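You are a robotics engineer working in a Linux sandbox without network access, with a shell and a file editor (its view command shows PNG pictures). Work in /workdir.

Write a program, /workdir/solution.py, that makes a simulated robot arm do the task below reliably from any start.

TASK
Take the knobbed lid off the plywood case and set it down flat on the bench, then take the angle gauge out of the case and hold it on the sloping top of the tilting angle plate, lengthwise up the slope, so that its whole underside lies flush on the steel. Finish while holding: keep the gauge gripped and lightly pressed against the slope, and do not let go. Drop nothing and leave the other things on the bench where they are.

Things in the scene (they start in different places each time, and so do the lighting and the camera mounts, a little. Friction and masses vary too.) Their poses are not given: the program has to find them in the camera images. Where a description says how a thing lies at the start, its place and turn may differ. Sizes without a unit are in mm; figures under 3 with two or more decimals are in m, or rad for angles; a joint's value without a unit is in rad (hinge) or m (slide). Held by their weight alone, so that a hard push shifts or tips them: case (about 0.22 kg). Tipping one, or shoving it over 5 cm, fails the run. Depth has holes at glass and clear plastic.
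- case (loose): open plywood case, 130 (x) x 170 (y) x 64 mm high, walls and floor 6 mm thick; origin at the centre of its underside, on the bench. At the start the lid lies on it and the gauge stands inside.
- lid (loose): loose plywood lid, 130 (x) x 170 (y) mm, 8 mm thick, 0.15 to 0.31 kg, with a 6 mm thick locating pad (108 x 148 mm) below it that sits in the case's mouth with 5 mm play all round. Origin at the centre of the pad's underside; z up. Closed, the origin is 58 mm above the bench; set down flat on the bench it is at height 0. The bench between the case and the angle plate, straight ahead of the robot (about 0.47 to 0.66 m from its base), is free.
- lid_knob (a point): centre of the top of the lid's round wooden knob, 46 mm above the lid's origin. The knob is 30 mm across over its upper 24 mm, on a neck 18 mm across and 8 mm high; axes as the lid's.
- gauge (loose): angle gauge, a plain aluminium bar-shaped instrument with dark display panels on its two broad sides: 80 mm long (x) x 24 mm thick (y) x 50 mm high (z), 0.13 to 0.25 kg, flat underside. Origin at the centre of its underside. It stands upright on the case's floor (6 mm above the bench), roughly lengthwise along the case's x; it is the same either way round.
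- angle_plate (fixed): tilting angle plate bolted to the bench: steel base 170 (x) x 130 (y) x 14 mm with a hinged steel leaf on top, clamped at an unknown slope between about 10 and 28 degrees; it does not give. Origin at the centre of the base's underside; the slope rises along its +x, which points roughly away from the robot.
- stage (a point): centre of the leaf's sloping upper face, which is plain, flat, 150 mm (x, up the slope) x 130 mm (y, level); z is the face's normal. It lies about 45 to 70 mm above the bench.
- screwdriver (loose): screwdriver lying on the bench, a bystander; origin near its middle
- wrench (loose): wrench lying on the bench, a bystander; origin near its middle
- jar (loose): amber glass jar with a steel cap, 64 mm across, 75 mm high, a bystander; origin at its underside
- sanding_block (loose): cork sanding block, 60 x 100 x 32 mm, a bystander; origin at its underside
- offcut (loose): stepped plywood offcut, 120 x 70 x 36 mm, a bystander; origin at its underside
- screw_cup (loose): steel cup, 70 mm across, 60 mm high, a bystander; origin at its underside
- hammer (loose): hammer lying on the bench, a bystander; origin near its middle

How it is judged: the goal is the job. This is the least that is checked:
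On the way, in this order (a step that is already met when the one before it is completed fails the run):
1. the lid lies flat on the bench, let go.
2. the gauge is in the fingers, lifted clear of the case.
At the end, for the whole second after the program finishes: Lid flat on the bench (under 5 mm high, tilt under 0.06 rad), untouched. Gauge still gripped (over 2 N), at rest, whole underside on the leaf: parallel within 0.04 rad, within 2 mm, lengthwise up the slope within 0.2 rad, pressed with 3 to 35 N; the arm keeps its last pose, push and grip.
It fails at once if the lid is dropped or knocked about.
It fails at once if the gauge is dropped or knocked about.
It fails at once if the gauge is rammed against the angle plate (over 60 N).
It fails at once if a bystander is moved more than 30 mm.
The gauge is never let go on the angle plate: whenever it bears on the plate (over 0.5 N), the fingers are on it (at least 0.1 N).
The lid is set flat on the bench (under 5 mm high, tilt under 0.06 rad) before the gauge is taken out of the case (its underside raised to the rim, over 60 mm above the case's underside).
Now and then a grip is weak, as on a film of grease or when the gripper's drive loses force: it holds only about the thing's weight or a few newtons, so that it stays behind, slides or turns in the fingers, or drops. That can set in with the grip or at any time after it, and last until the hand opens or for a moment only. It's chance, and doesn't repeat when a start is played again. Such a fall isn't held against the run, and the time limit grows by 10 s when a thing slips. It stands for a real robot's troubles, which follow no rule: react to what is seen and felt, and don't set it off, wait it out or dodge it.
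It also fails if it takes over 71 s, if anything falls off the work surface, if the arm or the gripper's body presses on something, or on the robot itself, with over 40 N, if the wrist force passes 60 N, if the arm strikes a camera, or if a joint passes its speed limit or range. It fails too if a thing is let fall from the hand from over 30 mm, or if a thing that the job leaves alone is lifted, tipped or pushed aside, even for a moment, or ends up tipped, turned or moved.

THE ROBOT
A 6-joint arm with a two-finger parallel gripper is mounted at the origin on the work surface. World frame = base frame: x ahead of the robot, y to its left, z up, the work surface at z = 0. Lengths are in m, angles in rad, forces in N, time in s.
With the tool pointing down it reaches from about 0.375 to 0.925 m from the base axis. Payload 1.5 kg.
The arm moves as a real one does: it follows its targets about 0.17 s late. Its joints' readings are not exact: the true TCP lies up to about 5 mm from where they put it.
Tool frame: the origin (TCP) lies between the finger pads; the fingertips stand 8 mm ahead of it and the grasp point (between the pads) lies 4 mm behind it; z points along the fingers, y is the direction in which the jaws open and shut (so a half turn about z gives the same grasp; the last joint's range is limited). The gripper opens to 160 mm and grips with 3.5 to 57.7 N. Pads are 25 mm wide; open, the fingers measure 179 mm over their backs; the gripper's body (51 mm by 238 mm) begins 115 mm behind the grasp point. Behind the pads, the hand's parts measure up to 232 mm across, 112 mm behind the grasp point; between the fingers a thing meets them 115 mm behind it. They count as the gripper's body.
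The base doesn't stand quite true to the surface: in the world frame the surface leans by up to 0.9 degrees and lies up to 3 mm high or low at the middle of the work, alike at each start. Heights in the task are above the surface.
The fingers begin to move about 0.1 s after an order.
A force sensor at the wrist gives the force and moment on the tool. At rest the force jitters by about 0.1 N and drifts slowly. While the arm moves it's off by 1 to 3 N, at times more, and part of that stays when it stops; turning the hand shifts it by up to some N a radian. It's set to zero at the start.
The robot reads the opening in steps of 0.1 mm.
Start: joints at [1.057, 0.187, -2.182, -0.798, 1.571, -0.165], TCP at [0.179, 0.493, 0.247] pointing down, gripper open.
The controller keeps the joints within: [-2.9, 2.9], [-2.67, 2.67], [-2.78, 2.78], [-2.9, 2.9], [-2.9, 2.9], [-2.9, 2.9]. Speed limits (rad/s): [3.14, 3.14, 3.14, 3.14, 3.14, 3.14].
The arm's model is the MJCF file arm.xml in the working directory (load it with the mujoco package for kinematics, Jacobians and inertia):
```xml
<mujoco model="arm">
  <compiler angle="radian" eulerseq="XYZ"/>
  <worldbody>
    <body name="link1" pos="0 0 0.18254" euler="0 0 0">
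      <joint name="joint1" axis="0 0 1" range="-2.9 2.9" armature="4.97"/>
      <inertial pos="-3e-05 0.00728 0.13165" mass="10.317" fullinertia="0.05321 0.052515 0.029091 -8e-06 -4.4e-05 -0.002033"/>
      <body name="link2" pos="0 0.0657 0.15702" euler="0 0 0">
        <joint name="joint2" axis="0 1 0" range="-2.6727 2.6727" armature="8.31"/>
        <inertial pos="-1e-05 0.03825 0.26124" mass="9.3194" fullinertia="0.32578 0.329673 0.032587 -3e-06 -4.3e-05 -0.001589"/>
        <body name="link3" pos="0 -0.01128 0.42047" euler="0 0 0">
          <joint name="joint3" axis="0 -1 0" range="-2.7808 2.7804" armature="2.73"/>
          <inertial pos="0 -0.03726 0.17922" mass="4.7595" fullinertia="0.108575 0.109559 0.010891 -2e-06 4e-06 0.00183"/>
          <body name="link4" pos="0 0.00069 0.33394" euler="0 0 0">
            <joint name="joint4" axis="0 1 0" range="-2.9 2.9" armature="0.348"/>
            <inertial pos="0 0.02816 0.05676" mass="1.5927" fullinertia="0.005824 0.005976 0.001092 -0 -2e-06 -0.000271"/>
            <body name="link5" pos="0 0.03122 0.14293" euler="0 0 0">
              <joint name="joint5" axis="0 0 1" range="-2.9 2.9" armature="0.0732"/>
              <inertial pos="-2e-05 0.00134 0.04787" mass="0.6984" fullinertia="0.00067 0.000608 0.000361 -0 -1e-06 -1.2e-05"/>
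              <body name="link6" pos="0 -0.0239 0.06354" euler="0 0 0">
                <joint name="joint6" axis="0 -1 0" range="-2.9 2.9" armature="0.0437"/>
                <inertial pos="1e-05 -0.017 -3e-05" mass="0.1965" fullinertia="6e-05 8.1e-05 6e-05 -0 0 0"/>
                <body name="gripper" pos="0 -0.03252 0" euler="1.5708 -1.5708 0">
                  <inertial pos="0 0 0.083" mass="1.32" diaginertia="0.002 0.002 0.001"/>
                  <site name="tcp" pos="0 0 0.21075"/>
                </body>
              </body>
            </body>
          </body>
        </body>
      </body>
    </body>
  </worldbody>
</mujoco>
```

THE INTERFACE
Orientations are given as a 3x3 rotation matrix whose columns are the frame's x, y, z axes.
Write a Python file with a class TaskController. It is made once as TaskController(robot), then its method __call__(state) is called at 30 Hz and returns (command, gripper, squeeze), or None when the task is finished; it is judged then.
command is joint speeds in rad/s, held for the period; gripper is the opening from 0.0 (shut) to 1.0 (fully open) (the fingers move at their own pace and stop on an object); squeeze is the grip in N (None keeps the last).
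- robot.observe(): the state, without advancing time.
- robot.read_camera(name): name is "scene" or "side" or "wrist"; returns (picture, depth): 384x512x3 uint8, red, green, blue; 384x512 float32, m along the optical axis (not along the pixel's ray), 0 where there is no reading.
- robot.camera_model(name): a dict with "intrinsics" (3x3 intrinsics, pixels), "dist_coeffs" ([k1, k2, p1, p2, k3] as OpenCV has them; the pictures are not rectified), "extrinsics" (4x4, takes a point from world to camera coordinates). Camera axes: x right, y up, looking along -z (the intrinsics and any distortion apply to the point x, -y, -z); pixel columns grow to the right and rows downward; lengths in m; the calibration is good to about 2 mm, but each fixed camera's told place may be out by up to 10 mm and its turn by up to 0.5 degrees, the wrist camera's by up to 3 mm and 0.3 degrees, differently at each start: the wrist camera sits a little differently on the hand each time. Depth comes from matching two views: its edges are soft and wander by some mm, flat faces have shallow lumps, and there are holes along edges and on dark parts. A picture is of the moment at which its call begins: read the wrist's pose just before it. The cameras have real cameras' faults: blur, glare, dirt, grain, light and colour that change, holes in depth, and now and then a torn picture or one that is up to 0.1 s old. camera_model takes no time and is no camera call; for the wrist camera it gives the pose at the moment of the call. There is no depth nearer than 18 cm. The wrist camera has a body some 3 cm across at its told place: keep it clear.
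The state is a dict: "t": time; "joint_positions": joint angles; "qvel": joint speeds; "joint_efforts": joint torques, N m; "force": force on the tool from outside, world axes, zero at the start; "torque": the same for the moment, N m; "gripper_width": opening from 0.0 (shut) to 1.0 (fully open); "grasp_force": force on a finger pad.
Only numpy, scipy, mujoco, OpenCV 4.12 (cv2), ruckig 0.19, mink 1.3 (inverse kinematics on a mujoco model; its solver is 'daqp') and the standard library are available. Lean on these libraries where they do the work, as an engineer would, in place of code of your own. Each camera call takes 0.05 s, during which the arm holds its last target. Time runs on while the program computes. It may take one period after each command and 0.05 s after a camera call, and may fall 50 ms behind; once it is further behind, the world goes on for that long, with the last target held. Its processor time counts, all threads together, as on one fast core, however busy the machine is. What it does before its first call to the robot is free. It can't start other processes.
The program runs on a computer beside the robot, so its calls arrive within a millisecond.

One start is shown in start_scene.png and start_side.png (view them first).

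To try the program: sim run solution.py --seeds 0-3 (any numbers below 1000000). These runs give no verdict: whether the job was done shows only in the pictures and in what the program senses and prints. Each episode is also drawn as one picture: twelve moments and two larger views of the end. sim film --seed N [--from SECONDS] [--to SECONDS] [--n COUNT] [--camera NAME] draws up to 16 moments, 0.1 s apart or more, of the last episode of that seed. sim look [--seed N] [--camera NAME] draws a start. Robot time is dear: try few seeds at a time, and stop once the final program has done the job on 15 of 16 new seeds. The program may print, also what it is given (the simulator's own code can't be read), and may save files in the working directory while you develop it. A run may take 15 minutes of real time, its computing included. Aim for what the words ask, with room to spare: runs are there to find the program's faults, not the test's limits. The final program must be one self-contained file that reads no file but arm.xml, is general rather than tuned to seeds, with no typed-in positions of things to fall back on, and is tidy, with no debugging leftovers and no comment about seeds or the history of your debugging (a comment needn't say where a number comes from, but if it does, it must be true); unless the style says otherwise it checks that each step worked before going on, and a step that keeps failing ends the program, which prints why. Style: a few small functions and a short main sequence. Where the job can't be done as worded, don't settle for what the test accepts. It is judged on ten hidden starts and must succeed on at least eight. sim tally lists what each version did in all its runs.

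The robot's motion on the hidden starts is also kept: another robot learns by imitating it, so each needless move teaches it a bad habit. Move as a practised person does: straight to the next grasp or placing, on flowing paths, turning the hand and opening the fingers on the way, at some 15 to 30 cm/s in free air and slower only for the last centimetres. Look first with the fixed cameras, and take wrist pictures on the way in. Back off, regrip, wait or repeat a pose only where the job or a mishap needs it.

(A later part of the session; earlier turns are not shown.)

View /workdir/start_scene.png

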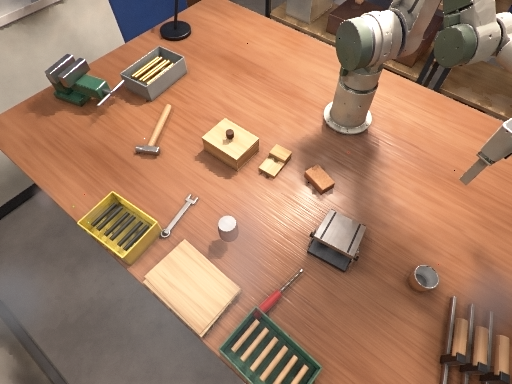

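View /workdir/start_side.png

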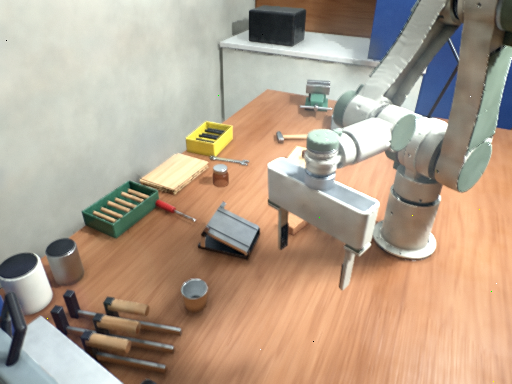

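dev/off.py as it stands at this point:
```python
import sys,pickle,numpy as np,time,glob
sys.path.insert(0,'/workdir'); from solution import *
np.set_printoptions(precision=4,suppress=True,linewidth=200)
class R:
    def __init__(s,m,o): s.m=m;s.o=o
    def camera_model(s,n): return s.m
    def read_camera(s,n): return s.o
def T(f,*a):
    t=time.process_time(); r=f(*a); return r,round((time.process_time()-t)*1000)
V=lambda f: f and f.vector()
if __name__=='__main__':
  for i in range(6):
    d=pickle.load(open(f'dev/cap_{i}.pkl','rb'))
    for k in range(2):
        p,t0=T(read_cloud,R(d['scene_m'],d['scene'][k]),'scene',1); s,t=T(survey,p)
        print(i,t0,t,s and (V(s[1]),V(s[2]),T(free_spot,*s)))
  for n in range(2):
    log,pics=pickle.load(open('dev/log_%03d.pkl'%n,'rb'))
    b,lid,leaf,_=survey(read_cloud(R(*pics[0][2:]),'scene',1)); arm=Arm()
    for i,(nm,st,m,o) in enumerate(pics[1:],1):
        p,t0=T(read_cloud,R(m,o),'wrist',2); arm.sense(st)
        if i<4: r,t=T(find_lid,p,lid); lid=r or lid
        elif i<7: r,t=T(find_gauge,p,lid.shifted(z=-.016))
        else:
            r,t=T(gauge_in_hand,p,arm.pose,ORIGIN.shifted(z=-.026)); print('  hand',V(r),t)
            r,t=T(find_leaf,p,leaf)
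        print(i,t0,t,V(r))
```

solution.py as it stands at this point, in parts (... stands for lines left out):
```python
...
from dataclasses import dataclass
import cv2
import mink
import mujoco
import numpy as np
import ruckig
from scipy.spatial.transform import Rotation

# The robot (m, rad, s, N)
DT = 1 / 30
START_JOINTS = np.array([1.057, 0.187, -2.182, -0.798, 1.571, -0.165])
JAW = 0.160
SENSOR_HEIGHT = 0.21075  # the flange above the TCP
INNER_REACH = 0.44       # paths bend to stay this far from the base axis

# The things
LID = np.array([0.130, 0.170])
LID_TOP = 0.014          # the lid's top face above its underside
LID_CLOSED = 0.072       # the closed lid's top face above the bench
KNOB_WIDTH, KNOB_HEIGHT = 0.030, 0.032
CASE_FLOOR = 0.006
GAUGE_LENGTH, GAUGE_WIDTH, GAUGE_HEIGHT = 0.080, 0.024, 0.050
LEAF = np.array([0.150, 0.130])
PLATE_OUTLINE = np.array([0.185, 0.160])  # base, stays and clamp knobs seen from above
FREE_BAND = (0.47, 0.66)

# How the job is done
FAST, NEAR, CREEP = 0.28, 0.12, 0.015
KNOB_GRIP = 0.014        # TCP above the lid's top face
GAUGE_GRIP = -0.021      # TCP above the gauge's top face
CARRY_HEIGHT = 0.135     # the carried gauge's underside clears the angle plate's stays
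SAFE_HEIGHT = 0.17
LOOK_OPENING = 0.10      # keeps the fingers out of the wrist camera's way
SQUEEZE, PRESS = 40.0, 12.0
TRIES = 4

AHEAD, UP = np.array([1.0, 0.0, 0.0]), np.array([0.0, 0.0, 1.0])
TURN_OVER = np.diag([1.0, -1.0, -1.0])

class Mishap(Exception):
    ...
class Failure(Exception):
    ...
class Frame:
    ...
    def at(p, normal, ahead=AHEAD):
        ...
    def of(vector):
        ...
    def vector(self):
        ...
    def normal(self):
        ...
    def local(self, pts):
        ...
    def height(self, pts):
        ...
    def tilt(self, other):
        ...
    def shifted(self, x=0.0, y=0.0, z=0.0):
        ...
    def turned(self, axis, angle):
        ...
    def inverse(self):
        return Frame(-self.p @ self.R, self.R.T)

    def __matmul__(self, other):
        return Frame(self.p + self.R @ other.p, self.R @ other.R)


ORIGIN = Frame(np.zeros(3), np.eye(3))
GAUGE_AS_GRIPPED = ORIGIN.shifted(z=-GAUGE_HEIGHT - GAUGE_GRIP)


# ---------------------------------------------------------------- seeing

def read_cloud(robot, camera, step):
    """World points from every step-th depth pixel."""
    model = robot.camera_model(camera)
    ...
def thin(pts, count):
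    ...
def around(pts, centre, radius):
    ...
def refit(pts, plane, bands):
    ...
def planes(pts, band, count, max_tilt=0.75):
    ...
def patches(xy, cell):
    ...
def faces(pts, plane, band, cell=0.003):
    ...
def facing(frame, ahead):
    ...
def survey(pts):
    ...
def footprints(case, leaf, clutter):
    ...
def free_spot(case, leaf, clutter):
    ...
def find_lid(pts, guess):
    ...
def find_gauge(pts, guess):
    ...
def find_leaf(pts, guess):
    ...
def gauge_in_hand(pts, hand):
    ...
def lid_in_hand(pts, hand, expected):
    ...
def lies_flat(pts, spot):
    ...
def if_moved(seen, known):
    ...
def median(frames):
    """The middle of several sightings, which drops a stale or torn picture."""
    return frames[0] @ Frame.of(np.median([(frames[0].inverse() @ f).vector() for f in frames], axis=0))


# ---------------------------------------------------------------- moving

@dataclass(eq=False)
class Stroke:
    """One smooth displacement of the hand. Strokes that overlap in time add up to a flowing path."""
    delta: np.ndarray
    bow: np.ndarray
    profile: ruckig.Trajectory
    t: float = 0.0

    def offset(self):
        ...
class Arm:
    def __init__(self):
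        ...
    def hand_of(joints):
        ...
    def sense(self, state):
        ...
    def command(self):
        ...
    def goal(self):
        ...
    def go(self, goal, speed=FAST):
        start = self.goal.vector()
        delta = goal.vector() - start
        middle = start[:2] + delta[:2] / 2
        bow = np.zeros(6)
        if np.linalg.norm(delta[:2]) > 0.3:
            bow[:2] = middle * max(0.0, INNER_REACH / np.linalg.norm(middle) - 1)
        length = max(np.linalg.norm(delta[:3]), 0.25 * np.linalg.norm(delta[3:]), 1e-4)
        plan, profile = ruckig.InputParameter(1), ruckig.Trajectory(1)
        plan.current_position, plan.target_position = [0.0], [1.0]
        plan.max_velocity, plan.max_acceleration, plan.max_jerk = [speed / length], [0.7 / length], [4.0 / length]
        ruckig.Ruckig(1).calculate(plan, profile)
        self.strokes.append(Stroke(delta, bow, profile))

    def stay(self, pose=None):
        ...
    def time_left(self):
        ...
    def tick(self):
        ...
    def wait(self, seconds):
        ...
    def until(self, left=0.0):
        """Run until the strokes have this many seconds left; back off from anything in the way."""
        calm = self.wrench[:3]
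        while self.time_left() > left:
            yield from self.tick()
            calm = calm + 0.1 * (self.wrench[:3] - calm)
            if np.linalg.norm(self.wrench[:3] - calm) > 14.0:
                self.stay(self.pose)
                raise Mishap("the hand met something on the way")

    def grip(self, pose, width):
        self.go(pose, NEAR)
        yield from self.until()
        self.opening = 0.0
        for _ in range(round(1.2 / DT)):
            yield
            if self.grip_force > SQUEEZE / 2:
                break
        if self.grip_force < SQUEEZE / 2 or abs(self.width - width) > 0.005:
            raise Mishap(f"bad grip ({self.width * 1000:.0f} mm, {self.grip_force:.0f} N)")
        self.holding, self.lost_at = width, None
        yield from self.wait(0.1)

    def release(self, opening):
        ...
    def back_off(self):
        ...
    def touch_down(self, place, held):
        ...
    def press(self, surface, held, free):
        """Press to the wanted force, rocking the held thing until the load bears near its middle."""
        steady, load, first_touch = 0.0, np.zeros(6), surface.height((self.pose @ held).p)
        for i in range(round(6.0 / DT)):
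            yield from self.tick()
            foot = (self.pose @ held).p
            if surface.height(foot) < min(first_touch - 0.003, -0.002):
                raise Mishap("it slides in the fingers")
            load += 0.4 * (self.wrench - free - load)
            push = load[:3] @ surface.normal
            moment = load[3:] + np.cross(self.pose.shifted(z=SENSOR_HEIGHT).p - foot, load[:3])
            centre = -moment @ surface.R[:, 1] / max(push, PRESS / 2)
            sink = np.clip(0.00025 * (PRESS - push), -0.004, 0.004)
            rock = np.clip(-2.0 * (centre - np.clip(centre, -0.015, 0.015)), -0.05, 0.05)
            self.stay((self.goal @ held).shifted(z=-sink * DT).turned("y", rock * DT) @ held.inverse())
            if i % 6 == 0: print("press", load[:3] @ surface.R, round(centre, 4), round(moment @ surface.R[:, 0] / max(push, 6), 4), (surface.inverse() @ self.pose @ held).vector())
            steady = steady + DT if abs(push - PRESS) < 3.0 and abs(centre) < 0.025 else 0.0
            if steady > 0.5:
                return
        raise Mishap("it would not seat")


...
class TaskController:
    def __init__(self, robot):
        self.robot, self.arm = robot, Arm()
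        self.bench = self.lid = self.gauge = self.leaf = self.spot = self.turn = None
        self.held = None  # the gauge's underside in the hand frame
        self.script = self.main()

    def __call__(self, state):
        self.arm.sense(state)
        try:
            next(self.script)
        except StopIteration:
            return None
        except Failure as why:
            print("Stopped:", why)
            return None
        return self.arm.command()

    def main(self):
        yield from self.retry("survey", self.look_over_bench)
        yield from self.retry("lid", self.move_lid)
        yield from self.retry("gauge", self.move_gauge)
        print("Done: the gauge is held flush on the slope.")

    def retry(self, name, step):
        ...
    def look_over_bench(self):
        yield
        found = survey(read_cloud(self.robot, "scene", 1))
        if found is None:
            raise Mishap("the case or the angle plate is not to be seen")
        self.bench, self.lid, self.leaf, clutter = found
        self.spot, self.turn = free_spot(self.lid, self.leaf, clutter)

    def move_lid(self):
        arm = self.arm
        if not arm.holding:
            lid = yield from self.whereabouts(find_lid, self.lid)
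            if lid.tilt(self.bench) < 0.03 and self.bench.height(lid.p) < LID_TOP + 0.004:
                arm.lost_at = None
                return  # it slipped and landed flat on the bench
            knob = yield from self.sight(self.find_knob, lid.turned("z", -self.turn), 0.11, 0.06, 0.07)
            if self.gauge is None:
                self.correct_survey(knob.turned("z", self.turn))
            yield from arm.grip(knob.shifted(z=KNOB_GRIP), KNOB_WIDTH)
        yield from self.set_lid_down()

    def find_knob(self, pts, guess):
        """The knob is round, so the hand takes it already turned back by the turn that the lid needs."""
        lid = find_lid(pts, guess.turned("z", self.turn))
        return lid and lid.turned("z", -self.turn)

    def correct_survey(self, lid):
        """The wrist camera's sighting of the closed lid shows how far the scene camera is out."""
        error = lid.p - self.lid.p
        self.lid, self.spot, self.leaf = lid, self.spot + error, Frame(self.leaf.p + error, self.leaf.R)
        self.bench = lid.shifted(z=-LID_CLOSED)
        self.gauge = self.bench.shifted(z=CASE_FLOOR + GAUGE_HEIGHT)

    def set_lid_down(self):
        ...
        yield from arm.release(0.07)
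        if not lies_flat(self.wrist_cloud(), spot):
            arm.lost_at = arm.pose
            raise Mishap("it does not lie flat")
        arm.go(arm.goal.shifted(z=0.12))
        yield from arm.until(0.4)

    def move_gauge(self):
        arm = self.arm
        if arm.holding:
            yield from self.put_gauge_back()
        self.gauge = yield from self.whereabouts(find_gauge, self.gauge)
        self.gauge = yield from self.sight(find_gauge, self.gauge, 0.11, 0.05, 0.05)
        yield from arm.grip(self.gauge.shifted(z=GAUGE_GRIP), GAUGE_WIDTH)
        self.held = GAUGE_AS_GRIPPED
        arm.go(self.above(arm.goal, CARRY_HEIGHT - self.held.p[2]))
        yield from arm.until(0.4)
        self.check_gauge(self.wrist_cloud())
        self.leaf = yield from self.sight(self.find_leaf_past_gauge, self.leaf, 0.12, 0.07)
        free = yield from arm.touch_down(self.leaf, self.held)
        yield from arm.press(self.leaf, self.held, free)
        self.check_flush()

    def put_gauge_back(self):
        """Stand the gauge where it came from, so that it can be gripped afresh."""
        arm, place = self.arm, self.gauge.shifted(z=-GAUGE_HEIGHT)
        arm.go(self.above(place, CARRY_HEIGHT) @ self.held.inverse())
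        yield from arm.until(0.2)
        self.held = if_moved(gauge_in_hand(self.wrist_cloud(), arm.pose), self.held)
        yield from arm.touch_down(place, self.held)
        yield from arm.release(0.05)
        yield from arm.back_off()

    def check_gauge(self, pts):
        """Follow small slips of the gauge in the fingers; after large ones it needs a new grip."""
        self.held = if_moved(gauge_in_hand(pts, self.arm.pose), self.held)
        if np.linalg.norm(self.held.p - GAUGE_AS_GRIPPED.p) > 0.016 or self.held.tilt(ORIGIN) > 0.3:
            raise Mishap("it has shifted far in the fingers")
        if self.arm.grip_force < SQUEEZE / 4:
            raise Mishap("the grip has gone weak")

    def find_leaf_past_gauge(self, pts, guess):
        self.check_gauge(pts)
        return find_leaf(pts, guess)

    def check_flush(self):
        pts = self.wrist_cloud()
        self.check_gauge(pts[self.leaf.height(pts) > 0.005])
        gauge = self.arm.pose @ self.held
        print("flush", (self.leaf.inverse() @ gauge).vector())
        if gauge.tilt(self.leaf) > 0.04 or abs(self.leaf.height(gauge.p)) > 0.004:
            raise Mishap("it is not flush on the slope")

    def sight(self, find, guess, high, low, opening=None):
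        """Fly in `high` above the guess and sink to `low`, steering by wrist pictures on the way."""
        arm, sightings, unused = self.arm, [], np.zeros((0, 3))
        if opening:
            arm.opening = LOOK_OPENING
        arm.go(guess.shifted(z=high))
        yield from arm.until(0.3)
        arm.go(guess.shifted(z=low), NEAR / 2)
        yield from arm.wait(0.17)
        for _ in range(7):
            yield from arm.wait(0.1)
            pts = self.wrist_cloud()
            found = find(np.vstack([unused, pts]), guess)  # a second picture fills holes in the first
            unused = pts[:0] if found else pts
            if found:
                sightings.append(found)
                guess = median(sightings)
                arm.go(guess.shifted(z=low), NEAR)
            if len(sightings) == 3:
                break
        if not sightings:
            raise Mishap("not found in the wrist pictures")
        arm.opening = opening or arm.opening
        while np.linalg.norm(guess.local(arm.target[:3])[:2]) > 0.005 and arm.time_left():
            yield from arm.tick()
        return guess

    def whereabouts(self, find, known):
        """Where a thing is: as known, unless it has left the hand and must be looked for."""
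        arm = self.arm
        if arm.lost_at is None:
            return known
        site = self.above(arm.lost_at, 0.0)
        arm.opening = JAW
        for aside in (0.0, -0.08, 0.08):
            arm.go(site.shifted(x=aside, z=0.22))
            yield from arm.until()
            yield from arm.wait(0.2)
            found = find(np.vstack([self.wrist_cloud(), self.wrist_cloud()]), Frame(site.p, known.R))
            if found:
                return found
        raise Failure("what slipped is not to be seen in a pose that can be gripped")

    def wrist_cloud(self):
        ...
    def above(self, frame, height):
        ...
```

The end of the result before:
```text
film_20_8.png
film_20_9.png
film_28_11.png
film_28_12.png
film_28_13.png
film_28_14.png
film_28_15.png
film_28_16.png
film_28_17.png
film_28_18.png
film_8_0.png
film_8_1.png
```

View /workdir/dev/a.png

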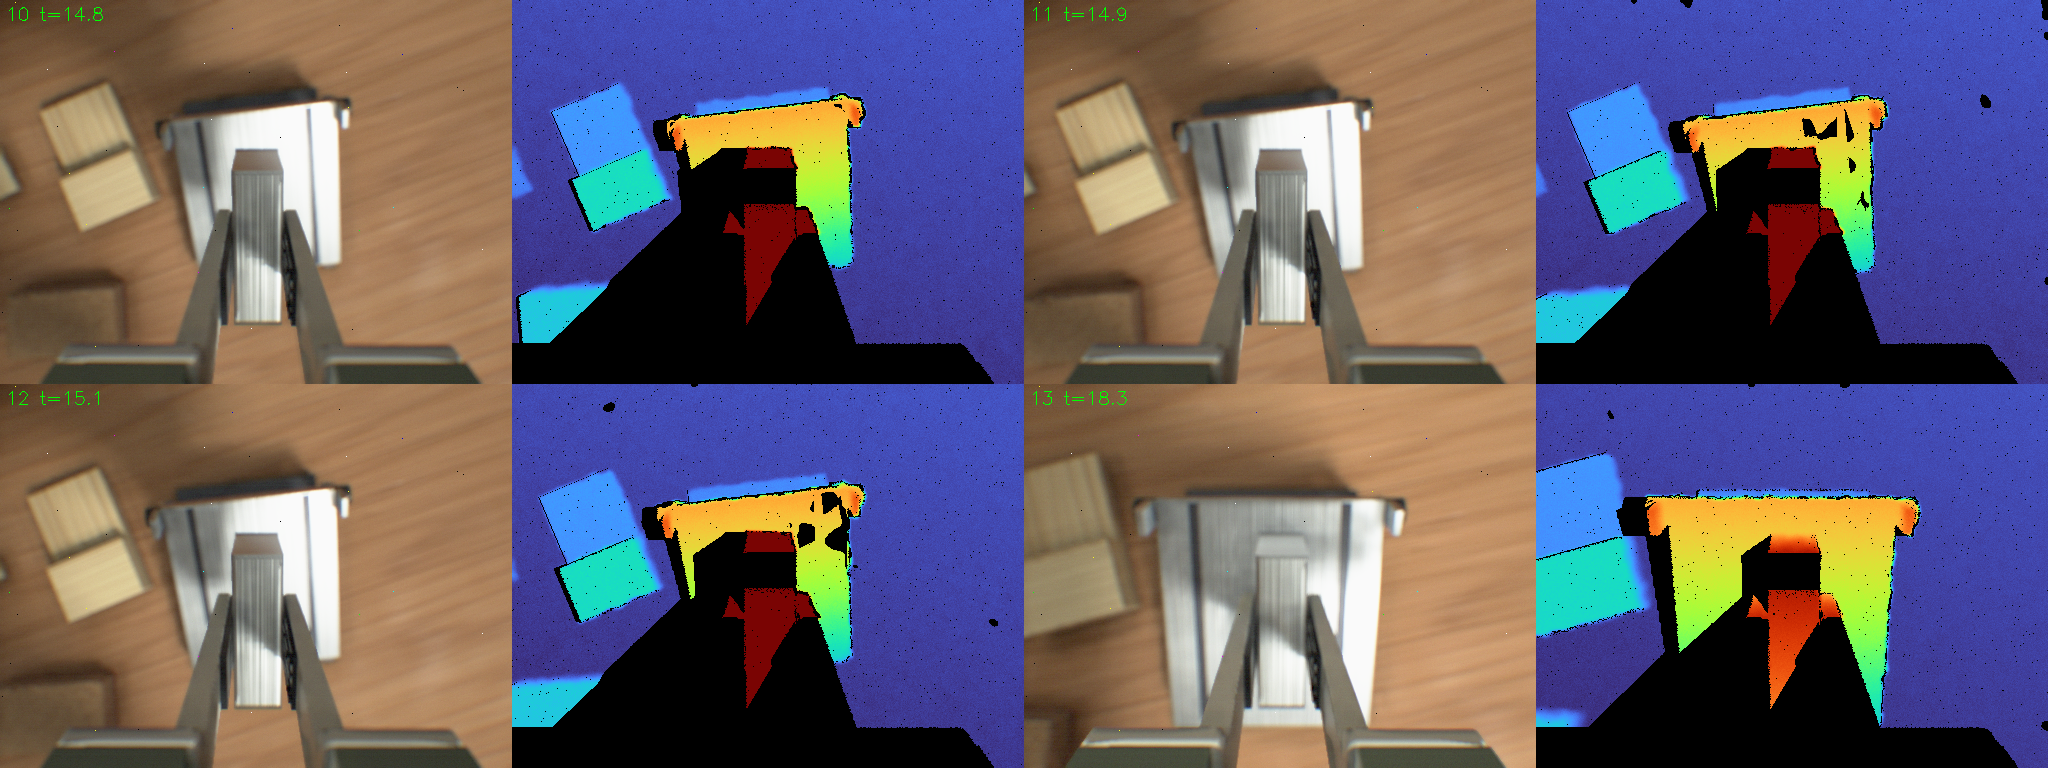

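```bash
cd /workdir; python - <<'E'
import pickle,numpy as np,glob
np.set_printoptions(precision=3,suppress=True,linewidth=200)
log,p=pickle.load(open('dev/log_016.pkl','rb'))
for l in [l for l in log if 13.5<l['t']<16.2][::4]: print('%.2f'%l['t'],l['q'],l['joint_positions'],l['target'],l['pose'])
for f in sorted(glob.glob('dev/log_*.pkl')):
    log,p=pickle.load(open(f,'rb'));q=np.array([l['q'] for l in log]);print(f,q.min(0),q.max(0),log[-1]['pose'])
E
```

```text
13.53 [ 0.085  0.387 -2.598 -1.576  1.496  0.427] [ 0.185  0.387 -2.482 -1.423  1.499  0.529] [ 0.45   0.105  0.169 -0.348 -0.178 -0.001] [ 0.466  0.155  0.169 -0.349 -0.144  0.001]
13.66 [ 0.004  0.404 -2.674 -1.696  1.5    0.344] [ 0.115  0.383 -2.563 -1.528  1.497  0.457] [ 0.439  0.069  0.17  -0.347 -0.202 -0.002] [ 0.456  0.12   0.17  -0.348 -0.169  0.001]
13.79 [-0.087  0.438 -2.744 -1.83   1.511  0.253] [ 0.037  0.392 -2.64  -1.644  1.498  0.378] [ 0.429  0.033  0.171 -0.346 -0.227 -0.002] [ 0.446  0.084  0.172 -0.347 -0.197  0.001]
13.93 [-0.181  0.453 -2.781 -1.897  1.525  0.16 ] [-0.05   0.419 -2.712 -1.773  1.507  0.29 ] [ 0.418 -0.002  0.172 -0.345 -0.251 -0.003] [ 0.436  0.048  0.173 -0.346 -0.222  0.   ]
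14.06 [-0.278  0.428 -2.781 -1.871  1.541  0.065] [-0.143  0.445 -2.763 -1.861  1.519  0.198] [ 0.407 -0.038  0.173 -0.345 -0.275 -0.003] [ 0.425  0.012  0.172 -0.346 -0.23  -0.006]
14.19 [-0.384  0.41  -2.781 -1.856  1.565 -0.039] [-0.238  0.433 -2.775 -1.87   1.534  0.104] [ 0.397 -0.074  0.174 -0.344 -0.3   -0.004] [ 0.423 -0.024  0.176 -0.345 -0.236 -0.012]
14.32 [-0.493  0.402 -2.781 -1.854  1.597 -0.145] [-0.34   0.414 -2.777 -1.861  1.555  0.004] [ 0.387 -0.108  0.175 -0.343 -0.323 -0.004] [ 0.421 -0.062  0.181 -0.344 -0.241 -0.015]
14.46 [-0.577  0.404 -2.781 -1.861  1.625 -0.227] [-0.447  0.402 -2.777 -1.855  1.583 -0.1  ] [ 0.379 -0.134  0.175 -0.342 -0.34  -0.004] [ 0.415 -0.1    0.184 -0.344 -0.247 -0.014]
14.59 [-0.624  0.413 -2.781 -1.873  1.642 -0.272] [-0.541  0.4   -2.776 -1.856  1.61  -0.189] [ 0.375 -0.148  0.175 -0.342 -0.35  -0.005] [ 0.408 -0.132  0.186 -0.346 -0.253 -0.009]
14.72 [-0.633  0.463 -2.781 -1.926  1.646 -0.281] [-0.603  0.405 -2.777 -1.867  1.63  -0.248] [ 0.376 -0.152  0.169 -0.342 -0.352 -0.005] [ 0.404 -0.154  0.187 -0.346 -0.263 -0.007]
14.91 [-0.631  0.532 -2.781 -1.999  1.646 -0.281] [-0.63   0.456 -2.776 -1.92   1.642 -0.276] [ 0.378 -0.153  0.162 -0.339 -0.353 -0.005] [ 0.403 -0.164  0.18  -0.344 -0.268 -0.004]
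15.09 [-0.641  0.612 -2.781 -2.086  1.659 -0.315] [-0.631  0.518 -2.777 -1.985  1.645 -0.282] [ 0.38  -0.156  0.153 -0.314 -0.361 -0.005] [ 0.406 -0.165  0.171 -0.339 -0.271 -0.004]
15.28 [-0.663  0.705 -2.781 -2.187  1.686 -0.383] [-0.637  0.589 -2.776 -2.063  1.655 -0.308] [ 0.38  -0.159  0.144 -0.265 -0.374 -0.006] [ 0.41  -0.168  0.162 -0.317 -0.281 -0.003]
15.41 [-0.68   0.817 -2.781 -2.312  1.708 -0.432] [-0.654  0.666 -2.777 -2.148  1.675 -0.359] [ 0.382 -0.162  0.134 -0.229 -0.384 -0.007] [ 0.412 -0.172  0.152 -0.28  -0.295 -0.002]
15.54 [-0.682  1.002 -2.781 -2.526  1.715 -0.435] [-0.672  0.769 -2.776 -2.263  1.696 -0.409] [ 0.388 -0.164  0.118 -0.223 -0.386 -0.007] [ 0.415 -0.177  0.139 -0.245 -0.314 -0.003]
15.68 [-0.685  1.159 -2.781 -2.707  1.722 -0.435] [-0.68   0.924 -2.774 -2.443  1.709 -0.429] [ 0.393 -0.166  0.103 -0.223 -0.386 -0.007] [ 0.417 -0.179  0.122 -0.227 -0.342 -0.01 ]
15.81 [-0.688  1.214 -2.781 -2.769  1.726 -0.436] [-0.684  1.094 -2.773 -2.624  1.717 -0.434] [ 0.396 -0.167  0.096 -0.223 -0.386 -0.007] [ 0.414 -0.176  0.099 -0.224 -0.358 -0.011]
15.94 [-0.697  1.185 -2.778 -2.743  1.738 -0.444] [-0.688  1.184 -2.776 -2.742  1.723 -0.436] [ 0.413 -0.175  0.094 -0.223 -0.386 -0.007] [ 0.413 -0.175  0.093 -0.221 -0.382 -0.019]
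16.07 [-0.697  1.184 -2.779 -2.743  1.738 -0.444] [-0.694  1.19  -2.776 -2.749  1.732 -0.442] [ 0.413 -0.175  0.094 -0.223 -0.386 -0.007] [ 0.414 -0.176  0.094 -0.221 -0.388 -0.014]
dev/log_000.pkl [-0.771  0.179 -2.542 -1.966  1.553 -0.859] [ 1.057  0.906 -2.19  -0.792  1.945  0.478] [ 0.579 -0.263  0.101  0.142 -0.49  -0.015]
dev/log_001.pkl [-0.489  0.009 -2.554 -1.602  1.501 -0.899] [ 1.057  0.851 -1.953 -0.792  1.599  0.352] [ 0.566  0.259  0.08  -0.039 -0.216  0.006]
dev/log_002.pkl [-0.515  0.065 -2.582 -1.892  1.134 -0.573] [ 1.057  0.967 -2.157 -0.798  1.615  0.973] [ 0.513 -0.171  0.146  0.008 -0.097 -0.003]
dev/log_003.pkl [-0.711  0.187 -2.424 -1.886  1.544 -0.462] [ 1.057  0.904 -1.835 -0.798  1.736  0.542] [ 0.56  -0.285  0.085 -0.192 -0.364 -0.005]
dev/log_004.pkl [-0.752  0.029 -2.535 -1.625  1.412 -0.765] [ 1.057  0.849 -1.928 -0.798  1.598  0.778] [ 0.468  0.36   0.076 -0.21  -0.229  0.007]
dev/log_005.pkl [-0.917  0.187 -2.655 -2.085  1.544 -0.604] [ 1.057  0.927 -1.915 -0.798  1.797  0.539] [ 0.473 -0.339  0.09  -0.269 -0.403 -0.007]
dev/log_006.pkl [-0.718  0.028 -2.527 -1.677  1.376 -0.494] [ 1.057  0.836 -1.888 -0.768  1.588  0.783] [ 0.475  0.35   0.086 -0.21  -0.275  0.008]
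dev/log_007.pkl [-0.746  0.025 -2.531 -1.643  1.563 -0.569] [ 1.057  0.829 -2.077 -0.798  1.617 -0.132] [ 0.575  0.045  0.222  0.078 -0.017 -0.01 ]
dev/log_008.pkl [ 1.057  0.187 -2.182 -0.798  1.571 -0.165] [ 1.057  0.187 -2.182 -0.798  1.571 -0.165] [0.177 0.488 0.242 1.222 0.014 0.002]
dev/log_009.pkl [ 1.057  0.187 -2.182 -0.798  1.571 -0.165] [ 1.057  0.187 -2.182 -0.798  1.571 -0.165] [0.177 0.488 0.242 1.222 0.014 0.002]
dev/log_010.pkl [-0.65   0.156 -2.539 -1.985  1.551 -0.7  ] [ 1.057  0.831 -2.16  -0.798  1.688  0.623] [ 0.48  -0.201  0.083 -0.154 -0.25   0.004]
dev/log_011.pkl [-0.747  0.056 -2.517 -1.957  1.569 -0.566] [ 1.057  0.85  -2.068 -0.798  1.618 -0.03 ] [ 0.529  0.167  0.084  0.181 -0.272 -0.005]
dev/log_012.pkl [-0.584  0.153 -2.606 -2.183  1.551 -1.241] [ 1.057  0.946 -2.182 -0.798  1.756  0.261] [ 0.536 -0.17   0.092 -0.173 -0.394  0.   ]
dev/log_013.pkl [-0.927  0.187 -2.472 -1.844  1.552 -1.176] [ 1.057  0.884 -1.818 -0.798  2.049  0.519] [ 0.537 -0.308  0.097  0.214 -0.493 -0.015]
dev/log_014.pkl [-0.776  0.034 -2.485 -1.914  1.494 -0.928] [ 1.057  0.91  -1.929 -0.798  1.662  0.202] [ 0.573  0.271  0.093  0.127 -0.38   0.002]
dev/log_015.pkl [-0.773  0.039 -2.533 -1.801  1.21  -0.692] [ 1.057  0.92  -2.007 -0.798  1.617  0.834] [ 0.562  0.346  0.096 -0.241 -0.46   0.011]
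dev/log_016.pkl [-0.697  0.187 -2.781 -2.776  1.495 -0.444] [ 1.057  1.22  -2.006 -0.798  1.738  0.8  ] [ 0.414 -0.176  0.094 -0.221 -0.385 -0.01 ]
dev/log_017.pkl [-0.386  0.037 -2.476 -1.937  1.162 -0.464] [ 1.057  0.92  -1.867 -0.798  1.581  0.89 ] [ 0.513  0.321  0.097 -0.304 -0.506  0.007]
dev/log_018.pkl [-0.813  0.187 -2.693 -2.31   1.522 -0.698] [ 1.057  1.006 -1.768 -0.798  1.897  0.615] [ 0.507 -0.242  0.098 -0.092 -0.495 -0.007]
dev/log_019.pkl [-0.711  0.042 -2.55  -2.131  1.505 -0.632] [ 1.057  0.97  -1.878 -0.772  1.63   0.134] [ 0.544  0.273  0.094  0.211 -0.441 -0.003]
dev/log_020.pkl [-0.855  0.187 -2.561 -1.883  1.561 -0.855] [ 1.057  0.839 -1.94  -0.798  1.833  0.109] [ 0.491 -0.295  0.092  0.032 -0.354 -0.012]
dev/log_021.pkl [-0.625  0.05  -2.503 -1.896  1.424 -0.567] [ 1.057  0.828 -1.981 -0.798  1.593  0.628] [ 0.476  0.268  0.085 -0.106 -0.27   0.005]
```

```bash
cd /workdir; python - <<'E'
s=open('solution.py').read()
def rep(a,b):
    global s
    assert s.count(a)==1,(a,s.count(a)); s=s.replace(a,b)
def cut(a,b,new):
    global s
    i=s.index(a);j=s.index(b,i); s=s[:i]+new+s[j:]
rep("INNER_REACH = 0.44       # paths bend to stay this far from the base axis\n","WRIST_HEIGHT = 0.27      # the elbow folds to its limit if this point above the TCP ...\nINNER_REACH = 0.40       # ... comes much nearer to the base axis than this\n")
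rep("GAUGE_AS_GRIPPED = ORIGIN.shifted(z=-GAUGE_HEIGHT - GAUGE_GRIP)\n","")
rep("SAFE_HEIGHT = 0.17\n","SLOPE_HOVER = 0.09       # the gauge's underside above the leaf as the wrist camera first looks at it\nSAFE_HEIGHT = 0.17\n")
rep('''@dataclass(eq=False)
class Stroke''','''def too_near(hand):
    """How much farther from the base the hand would have to be for the elbow's comfort."""
    return INNER_REACH - np.linalg.norm(hand.shifted(z=WRIST_HEIGHT).p[:2])


def gauge_grip(leaf):
    """The gauge's underside in the hand frame: square, or leaning if the slope is too near for that."""
    for lean in np.linspace(0.0, leaf.tilt(ORIGIN), 12):
        hand = ORIGIN.shifted(z=GAUGE_HEIGHT + GAUGE_GRIP).turned("y", lean)
        if too_near(leaf.shifted(z=SLOPE_HOVER) @ hand) < 0:
            break
    return hand.inverse()


@dataclass(eq=False)
class Stroke''')
cut("        middle = start[:2]","        length = max(",'''        bow = np.zeros(6)
        if np.linalg.norm(delta[:2]) > 0.25:  # swing out only as far as the elbow needs
            middle = start[:2] + delta[:2] / 2
            swing = max(too_near(Frame.of(start + s * delta)) / (4 * s * (1 - s)) for s in (0.25, 0.5, 0.75))
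            bow[:2] = middle / np.linalg.norm(middle) * max(0.0, swing)
''')
cut("    def move_lid(","    def correct_survey",'''    def move_lid(self):
        arm = self.arm
        if not arm.holding:
            lid = yield from self.whereabouts(find_lid, self.lid)
            if lid.tilt(self.bench) < 0.03 and self.bench.height(lid.p) < LID_TOP + 0.004:
                arm.lost_at = None
                return  # it slipped and landed flat on the bench
            # The knob is round: take it turned back, so that the hand ends up facing as the case does.
            hand = ORIGIN.shifted(z=KNOB_GRIP).turned("z", -self.turn)
            arm.opening = LOOK_OPENING
            lid = yield from self.sight(find_lid, lid, hand, 0.095, 0.045)
            if self.gauge is None:
                self.correct_survey(lid)
            yield from arm.grip(lid @ hand, KNOB_WIDTH, 0.07)
        yield from self.set_lid_down()

''')
cut("    def move_gauge(","    def put_gauge_back",'''    def move_gauge(self):
        if self.arm.holding:
            yield from self.put_gauge_back()
        yield from self.take_gauge()
        self.leaf = yield from self.sight(self.find_leaf_past_gauge, self.leaf, self.held.inverse(), SLOPE_HOVER, 0.04)
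        free = yield from self.arm.touch_down(self.leaf, self.held)
        push = yield from self.arm.press(self.leaf, self.held, free)
        tilt = self.check_flush()
        print(f"Done: the gauge is held on the slope with {push:.0f} N, parallel within {tilt:.3f} rad as seen.")

    def take_gauge(self):
        arm = self.arm
        guess = yield from self.whereabouts(find_gauge, self.gauge)
        arm.opening = LOOK_OPENING
        self.gauge = yield from self.sight(find_gauge, guess, ORIGIN, 0.11, 0.05)
        foot, self.held = self.gauge.shifted(z=-GAUGE_HEIGHT), self.grip
        yield from arm.grip(foot @ self.held.inverse(), GAUGE_WIDTH, 0.05)
        arm.go(self.above(foot, CARRY_HEIGHT) @ self.held.inverse())
        yield from arm.until(0.4)
        self.check_gauge(self.wrist_cloud())

''')
rep('''        print("Done: the gauge is held flush on the slope.")\n''','')
rep("self.spot, self.turn = free_spot(self.lid, self.leaf, clutter)\n","self.spot, self.turn = free_spot(self.lid, self.leaf, clutter)\n        self.grip = gauge_grip(self.leaf)\n")
cut("        self.bench = self.lid = ","        self.script",'''        self.bench = self.lid = self.gauge = self.leaf = None  # frames of their top faces
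        self.spot = self.turn = None  # where the lid goes, and how far it is turned on the way
        self.grip = self.held = None  # the gauge's underside in the hand frame, as planned and as it is
''')
cut("    def check_gauge(","    def whereabouts",'''    def check_gauge(self, pts):
        """Follow small slips of the gauge in the fingers; after large ones it needs a new grip."""
        seen = gauge_in_hand(pts, self.arm.pose)
        self.held = if_moved(seen, self.held)
        if np.linalg.norm(self.held.p - self.grip.p) > 0.016 or self.held.tilt(self.grip) > 0.25:
            raise Mishap("it has shifted far in the fingers")
        if self.arm.grip_force < SQUEEZE / 4:
            raise Mishap("the grip has gone weak")
        return seen or self.held

    def find_leaf_past_gauge(self, pts, guess):
        self.check_gauge(pts)
        return find_leaf(pts, guess)

    def check_flush(self):
        pts = self.wrist_cloud()
        foot = self.arm.pose @ self.check_gauge(pts[self.leaf.height(pts) > 0.005])
        print("flush", (self.leaf.inverse() @ foot).vector(), self.grip.vector())
        if foot.tilt(self.leaf) > 0.04 or abs(self.leaf.height(foot.p)) > 0.004:
            raise Mishap("it is not flush on the slope")
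        return foot.tilt(self.leaf)

    def sight(self, find, guess, hand, high, low):
        """Fly in `high` above the hand's pose on the guess and sink to `low`, steering by wrist pictures."""
        arm, sightings, unused = self.arm, [], np.zeros((0, 3))
        arm.go(guess.shifted(z=high) @ hand)
        yield from arm.until(0.3)
        arm.go(guess.shifted(z=low) @ hand, NEAR / 2)
        yield from arm.wait(0.17)
        for _ in range(7):
            yield from arm.wait(0.1)
            pts = self.wrist_cloud()
            found = find(np.vstack([unused, pts]), guess)  # a second picture fills holes in the first
            unused = pts[:0] if found else pts
            if found:
                sightings.append(found)
                guess = median(sightings)
                arm.go(guess.shifted(z=low) @ hand, NEAR)
            if len(sightings) == 3:
                break
        if not sightings:
            raise Mishap("not found in the wrist pictures")
        while arm.time_left() and np.linalg.norm(guess.local(arm.target[:3])[:2] - hand.p[:2]) > 0.005:
            yield from arm.tick()
        return guess

''')
rep('''    def grip(self, pose, width):
        self.go(pose, NEAR)
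''','''    def grip(self, pose, width, opening):
        self.opening = opening
        self.go(pose, NEAR)
''')
rep('''            if steady > 0.5:
                return
''','''            if steady > 0.5:
                return push
''')
rep('''                raise Mishap("the hand met something on the way")
''','''                raise Mishap("the hand met something on the way")
            if np.linalg.norm(self.hand_of(self.wanted).p - self.target[:3]) > 0.01:
                self.stay(self.hand_of(self.wanted))
                raise Mishap("out of reach")
''')
open('solution.py','w').write(s)
E
cat > dev/reach.py <<'E'
import sys; sys.path.insert(0,'dev')
from off import *
import itertools
def run(a,g,Q):
    a.go(g)
    while a.time_left():
        v=a.command()[0]; Q.append(np.r_[a.wanted.q,abs(v).max(),np.linalg.norm(a.hand_of(a.wanted).p-a.target[:3])])
for (lx,ly),sl,(cx,cy),yaw in itertools.product([(.40,.17),(.41,.3),(.5,.18),(.62,.36)],[.49],[(.42,.18),(.62,.36)],[-.35,.35]):
  for sg in (1,-1):
    leaf=Frame.of(np.r_[lx,sg*ly,.07,yaw,-sl,0]);case=Frame.of(np.r_[cx,-sg*cy,.006,-yaw,0,0]);g=gauge_grip(leaf);h=g.inverse();a=Arm();Q=[]
    for f in (case.shifted(z=.17).turned('z',1.7*(cy<.2)),case.shifted(z=.16),case@h,case.shifted(z=.13)@h,leaf.shifted(z=.09)@h,leaf@h): run(a,f,Q)
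    Q=np.array(Q);print(lx,sg*ly,cx,yaw,'lean %.2f'%g.tilt(ORIGIN),'q3 %.2f q4 %.2f q6 %.2f v %.2f err %.4f'%(Q[:,2].min(),Q[:,3].min(),abs(Q[:,5]).max(),Q[:,6].max(),Q[:,7].max()))
E
python dev/reach.py
```

```text
0.4 0.17 0.42 -0.35 lean 0.49 q3 -2.64 q4 -1.61 q6 2.64 v 1.26 err 0.0000
0.4 -0.17 0.42 -0.35 lean 0.49 q3 -2.68 q4 -1.62 q6 1.84 v 1.21 err 0.0000
0.4 0.17 0.42 0.35 lean 0.49 q3 -2.68 q4 -1.62 q6 1.94 v 1.12 err 0.0000
0.4 -0.17 0.42 0.35 lean 0.49 q3 -2.64 q4 -1.61 q6 1.14 v 1.34 err 0.0000
0.4 0.17 0.62 -0.35 lean 0.49 q3 -2.64 q4 -1.61 q6 1.02 v 1.00 err 0.0000
0.4 -0.17 0.62 -0.35 lean 0.49 q3 -2.68 q4 -1.62 q6 0.29 v 1.33 err 0.0000
0.4 0.17 0.62 0.35 lean 0.49 q3 -2.68 q4 -1.62 q6 0.52 v 1.31 err 0.0000
0.4 -0.17 0.62 0.35 lean 0.49 q3 -2.64 q4 -1.61 q6 1.07 v 1.11 err 0.0000
0.41 0.3 0.42 -0.35 lean 0.00 q3 -2.69 q4 -2.11 q6 2.64 v 1.26 err 0.0000
0.41 -0.3 0.42 -0.35 lean 0.31 q3 -2.65 q4 -1.84 q6 1.84 v 1.21 err 0.0000
0.41 0.3 0.42 0.35 lean 0.31 q3 -2.65 q4 -1.87 q6 1.94 v 1.12 err 0.0000
0.41 -0.3 0.42 0.35 lean 0.00 q3 -2.69 q4 -1.85 q6 1.53 v 1.29 err 0.0000
0.41 0.3 0.62 -0.35 lean 0.00 q3 -2.68 q4 -2.11 q6 1.09 v 1.14 err 0.0000
0.41 -0.3 0.62 -0.35 lean 0.31 q3 -2.64 q4 -1.84 q6 0.56 v 1.04 err 0.0000
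0.41 0.3 0.62 0.35 lean 0.31 q3 -2.64 q4 -1.87 q6 0.52 v 1.03 err 0.0000
0.41 -0.3 0.62 0.35 lean 0.00 q3 -2.70 q4 -1.90 q6 1.53 v 1.16 err 0.0000
0.5 0.18 0.42 -0.35 lean 0.00 q3 -2.67 q4 -2.33 q6 2.64 v 1.32 err 0.0000
0.5 -0.18 0.42 -0.35 lean 0.22 q3 -2.66 q4 -2.04 q6 1.84 v 1.21 err 0.0000
0.5 0.18 0.42 0.35 lean 0.22 q3 -2.66 q4 -2.04 q6 1.94 v 1.12 err 0.0000
0.5 -0.18 0.42 0.35 lean 0.00 q3 -2.68 q4 -2.13 q6 1.15 v 1.37 err 0.0000
0.5 0.18 0.62 -0.35 lean 0.00 q3 -2.67 q4 -2.33 q6 1.02 v 1.09 err 0.0000
0.5 -0.18 0.62 -0.35 lean 0.22 q3 -2.66 q4 -2.04 q6 0.20 v 0.99 err 0.0000
0.5 0.18 0.62 0.35 lean 0.22 q3 -2.66 q4 -2.04 q6 0.52 v 0.99 err 0.0000
0.5 -0.18 0.62 0.35 lean 0.00 q3 -2.69 q4 -2.13 q6 1.15 v 1.16 err 0.0000
0.62 0.36 0.42 -0.35 lean 0.00 q3 -2.60 q4 -1.76 q6 2.64 v 1.12 err 0.0000
0.62 -0.36 0.42 -0.35 lean 0.00 q3 -2.59 q4 -1.92 q6 1.84 v 1.21 err 0.0000
0.62 0.36 0.42 0.35 lean 0.00 q3 -2.60 q4 -1.95 q6 1.94 v 1.12 err 0.0000
0.62 -0.36 0.42 0.35 lean 0.00 q3 -2.59 q4 -1.76 q6 1.21 v 1.12 err 0.0000
0.62 0.36 0.62 -0.35 lean 0.00 q3 -2.58 q4 -1.67 q6 1.02 v 0.82 err 0.0000
0.62 -0.36 0.62 -0.35 lean 0.00 q3 -2.34 q4 -1.92 q6 0.35 v 0.65 err 0.0000
0.62 0.36 0.62 0.35 lean 0.00 q3 -2.58 q4 -1.95 q6 0.52 v 0.73 err 0.0000
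0.62 -0.36 0.62 0.35 lean 0.00 q3 -2.31 q4 -1.60 q6 1.21 v 0.82 err 0.0000
```

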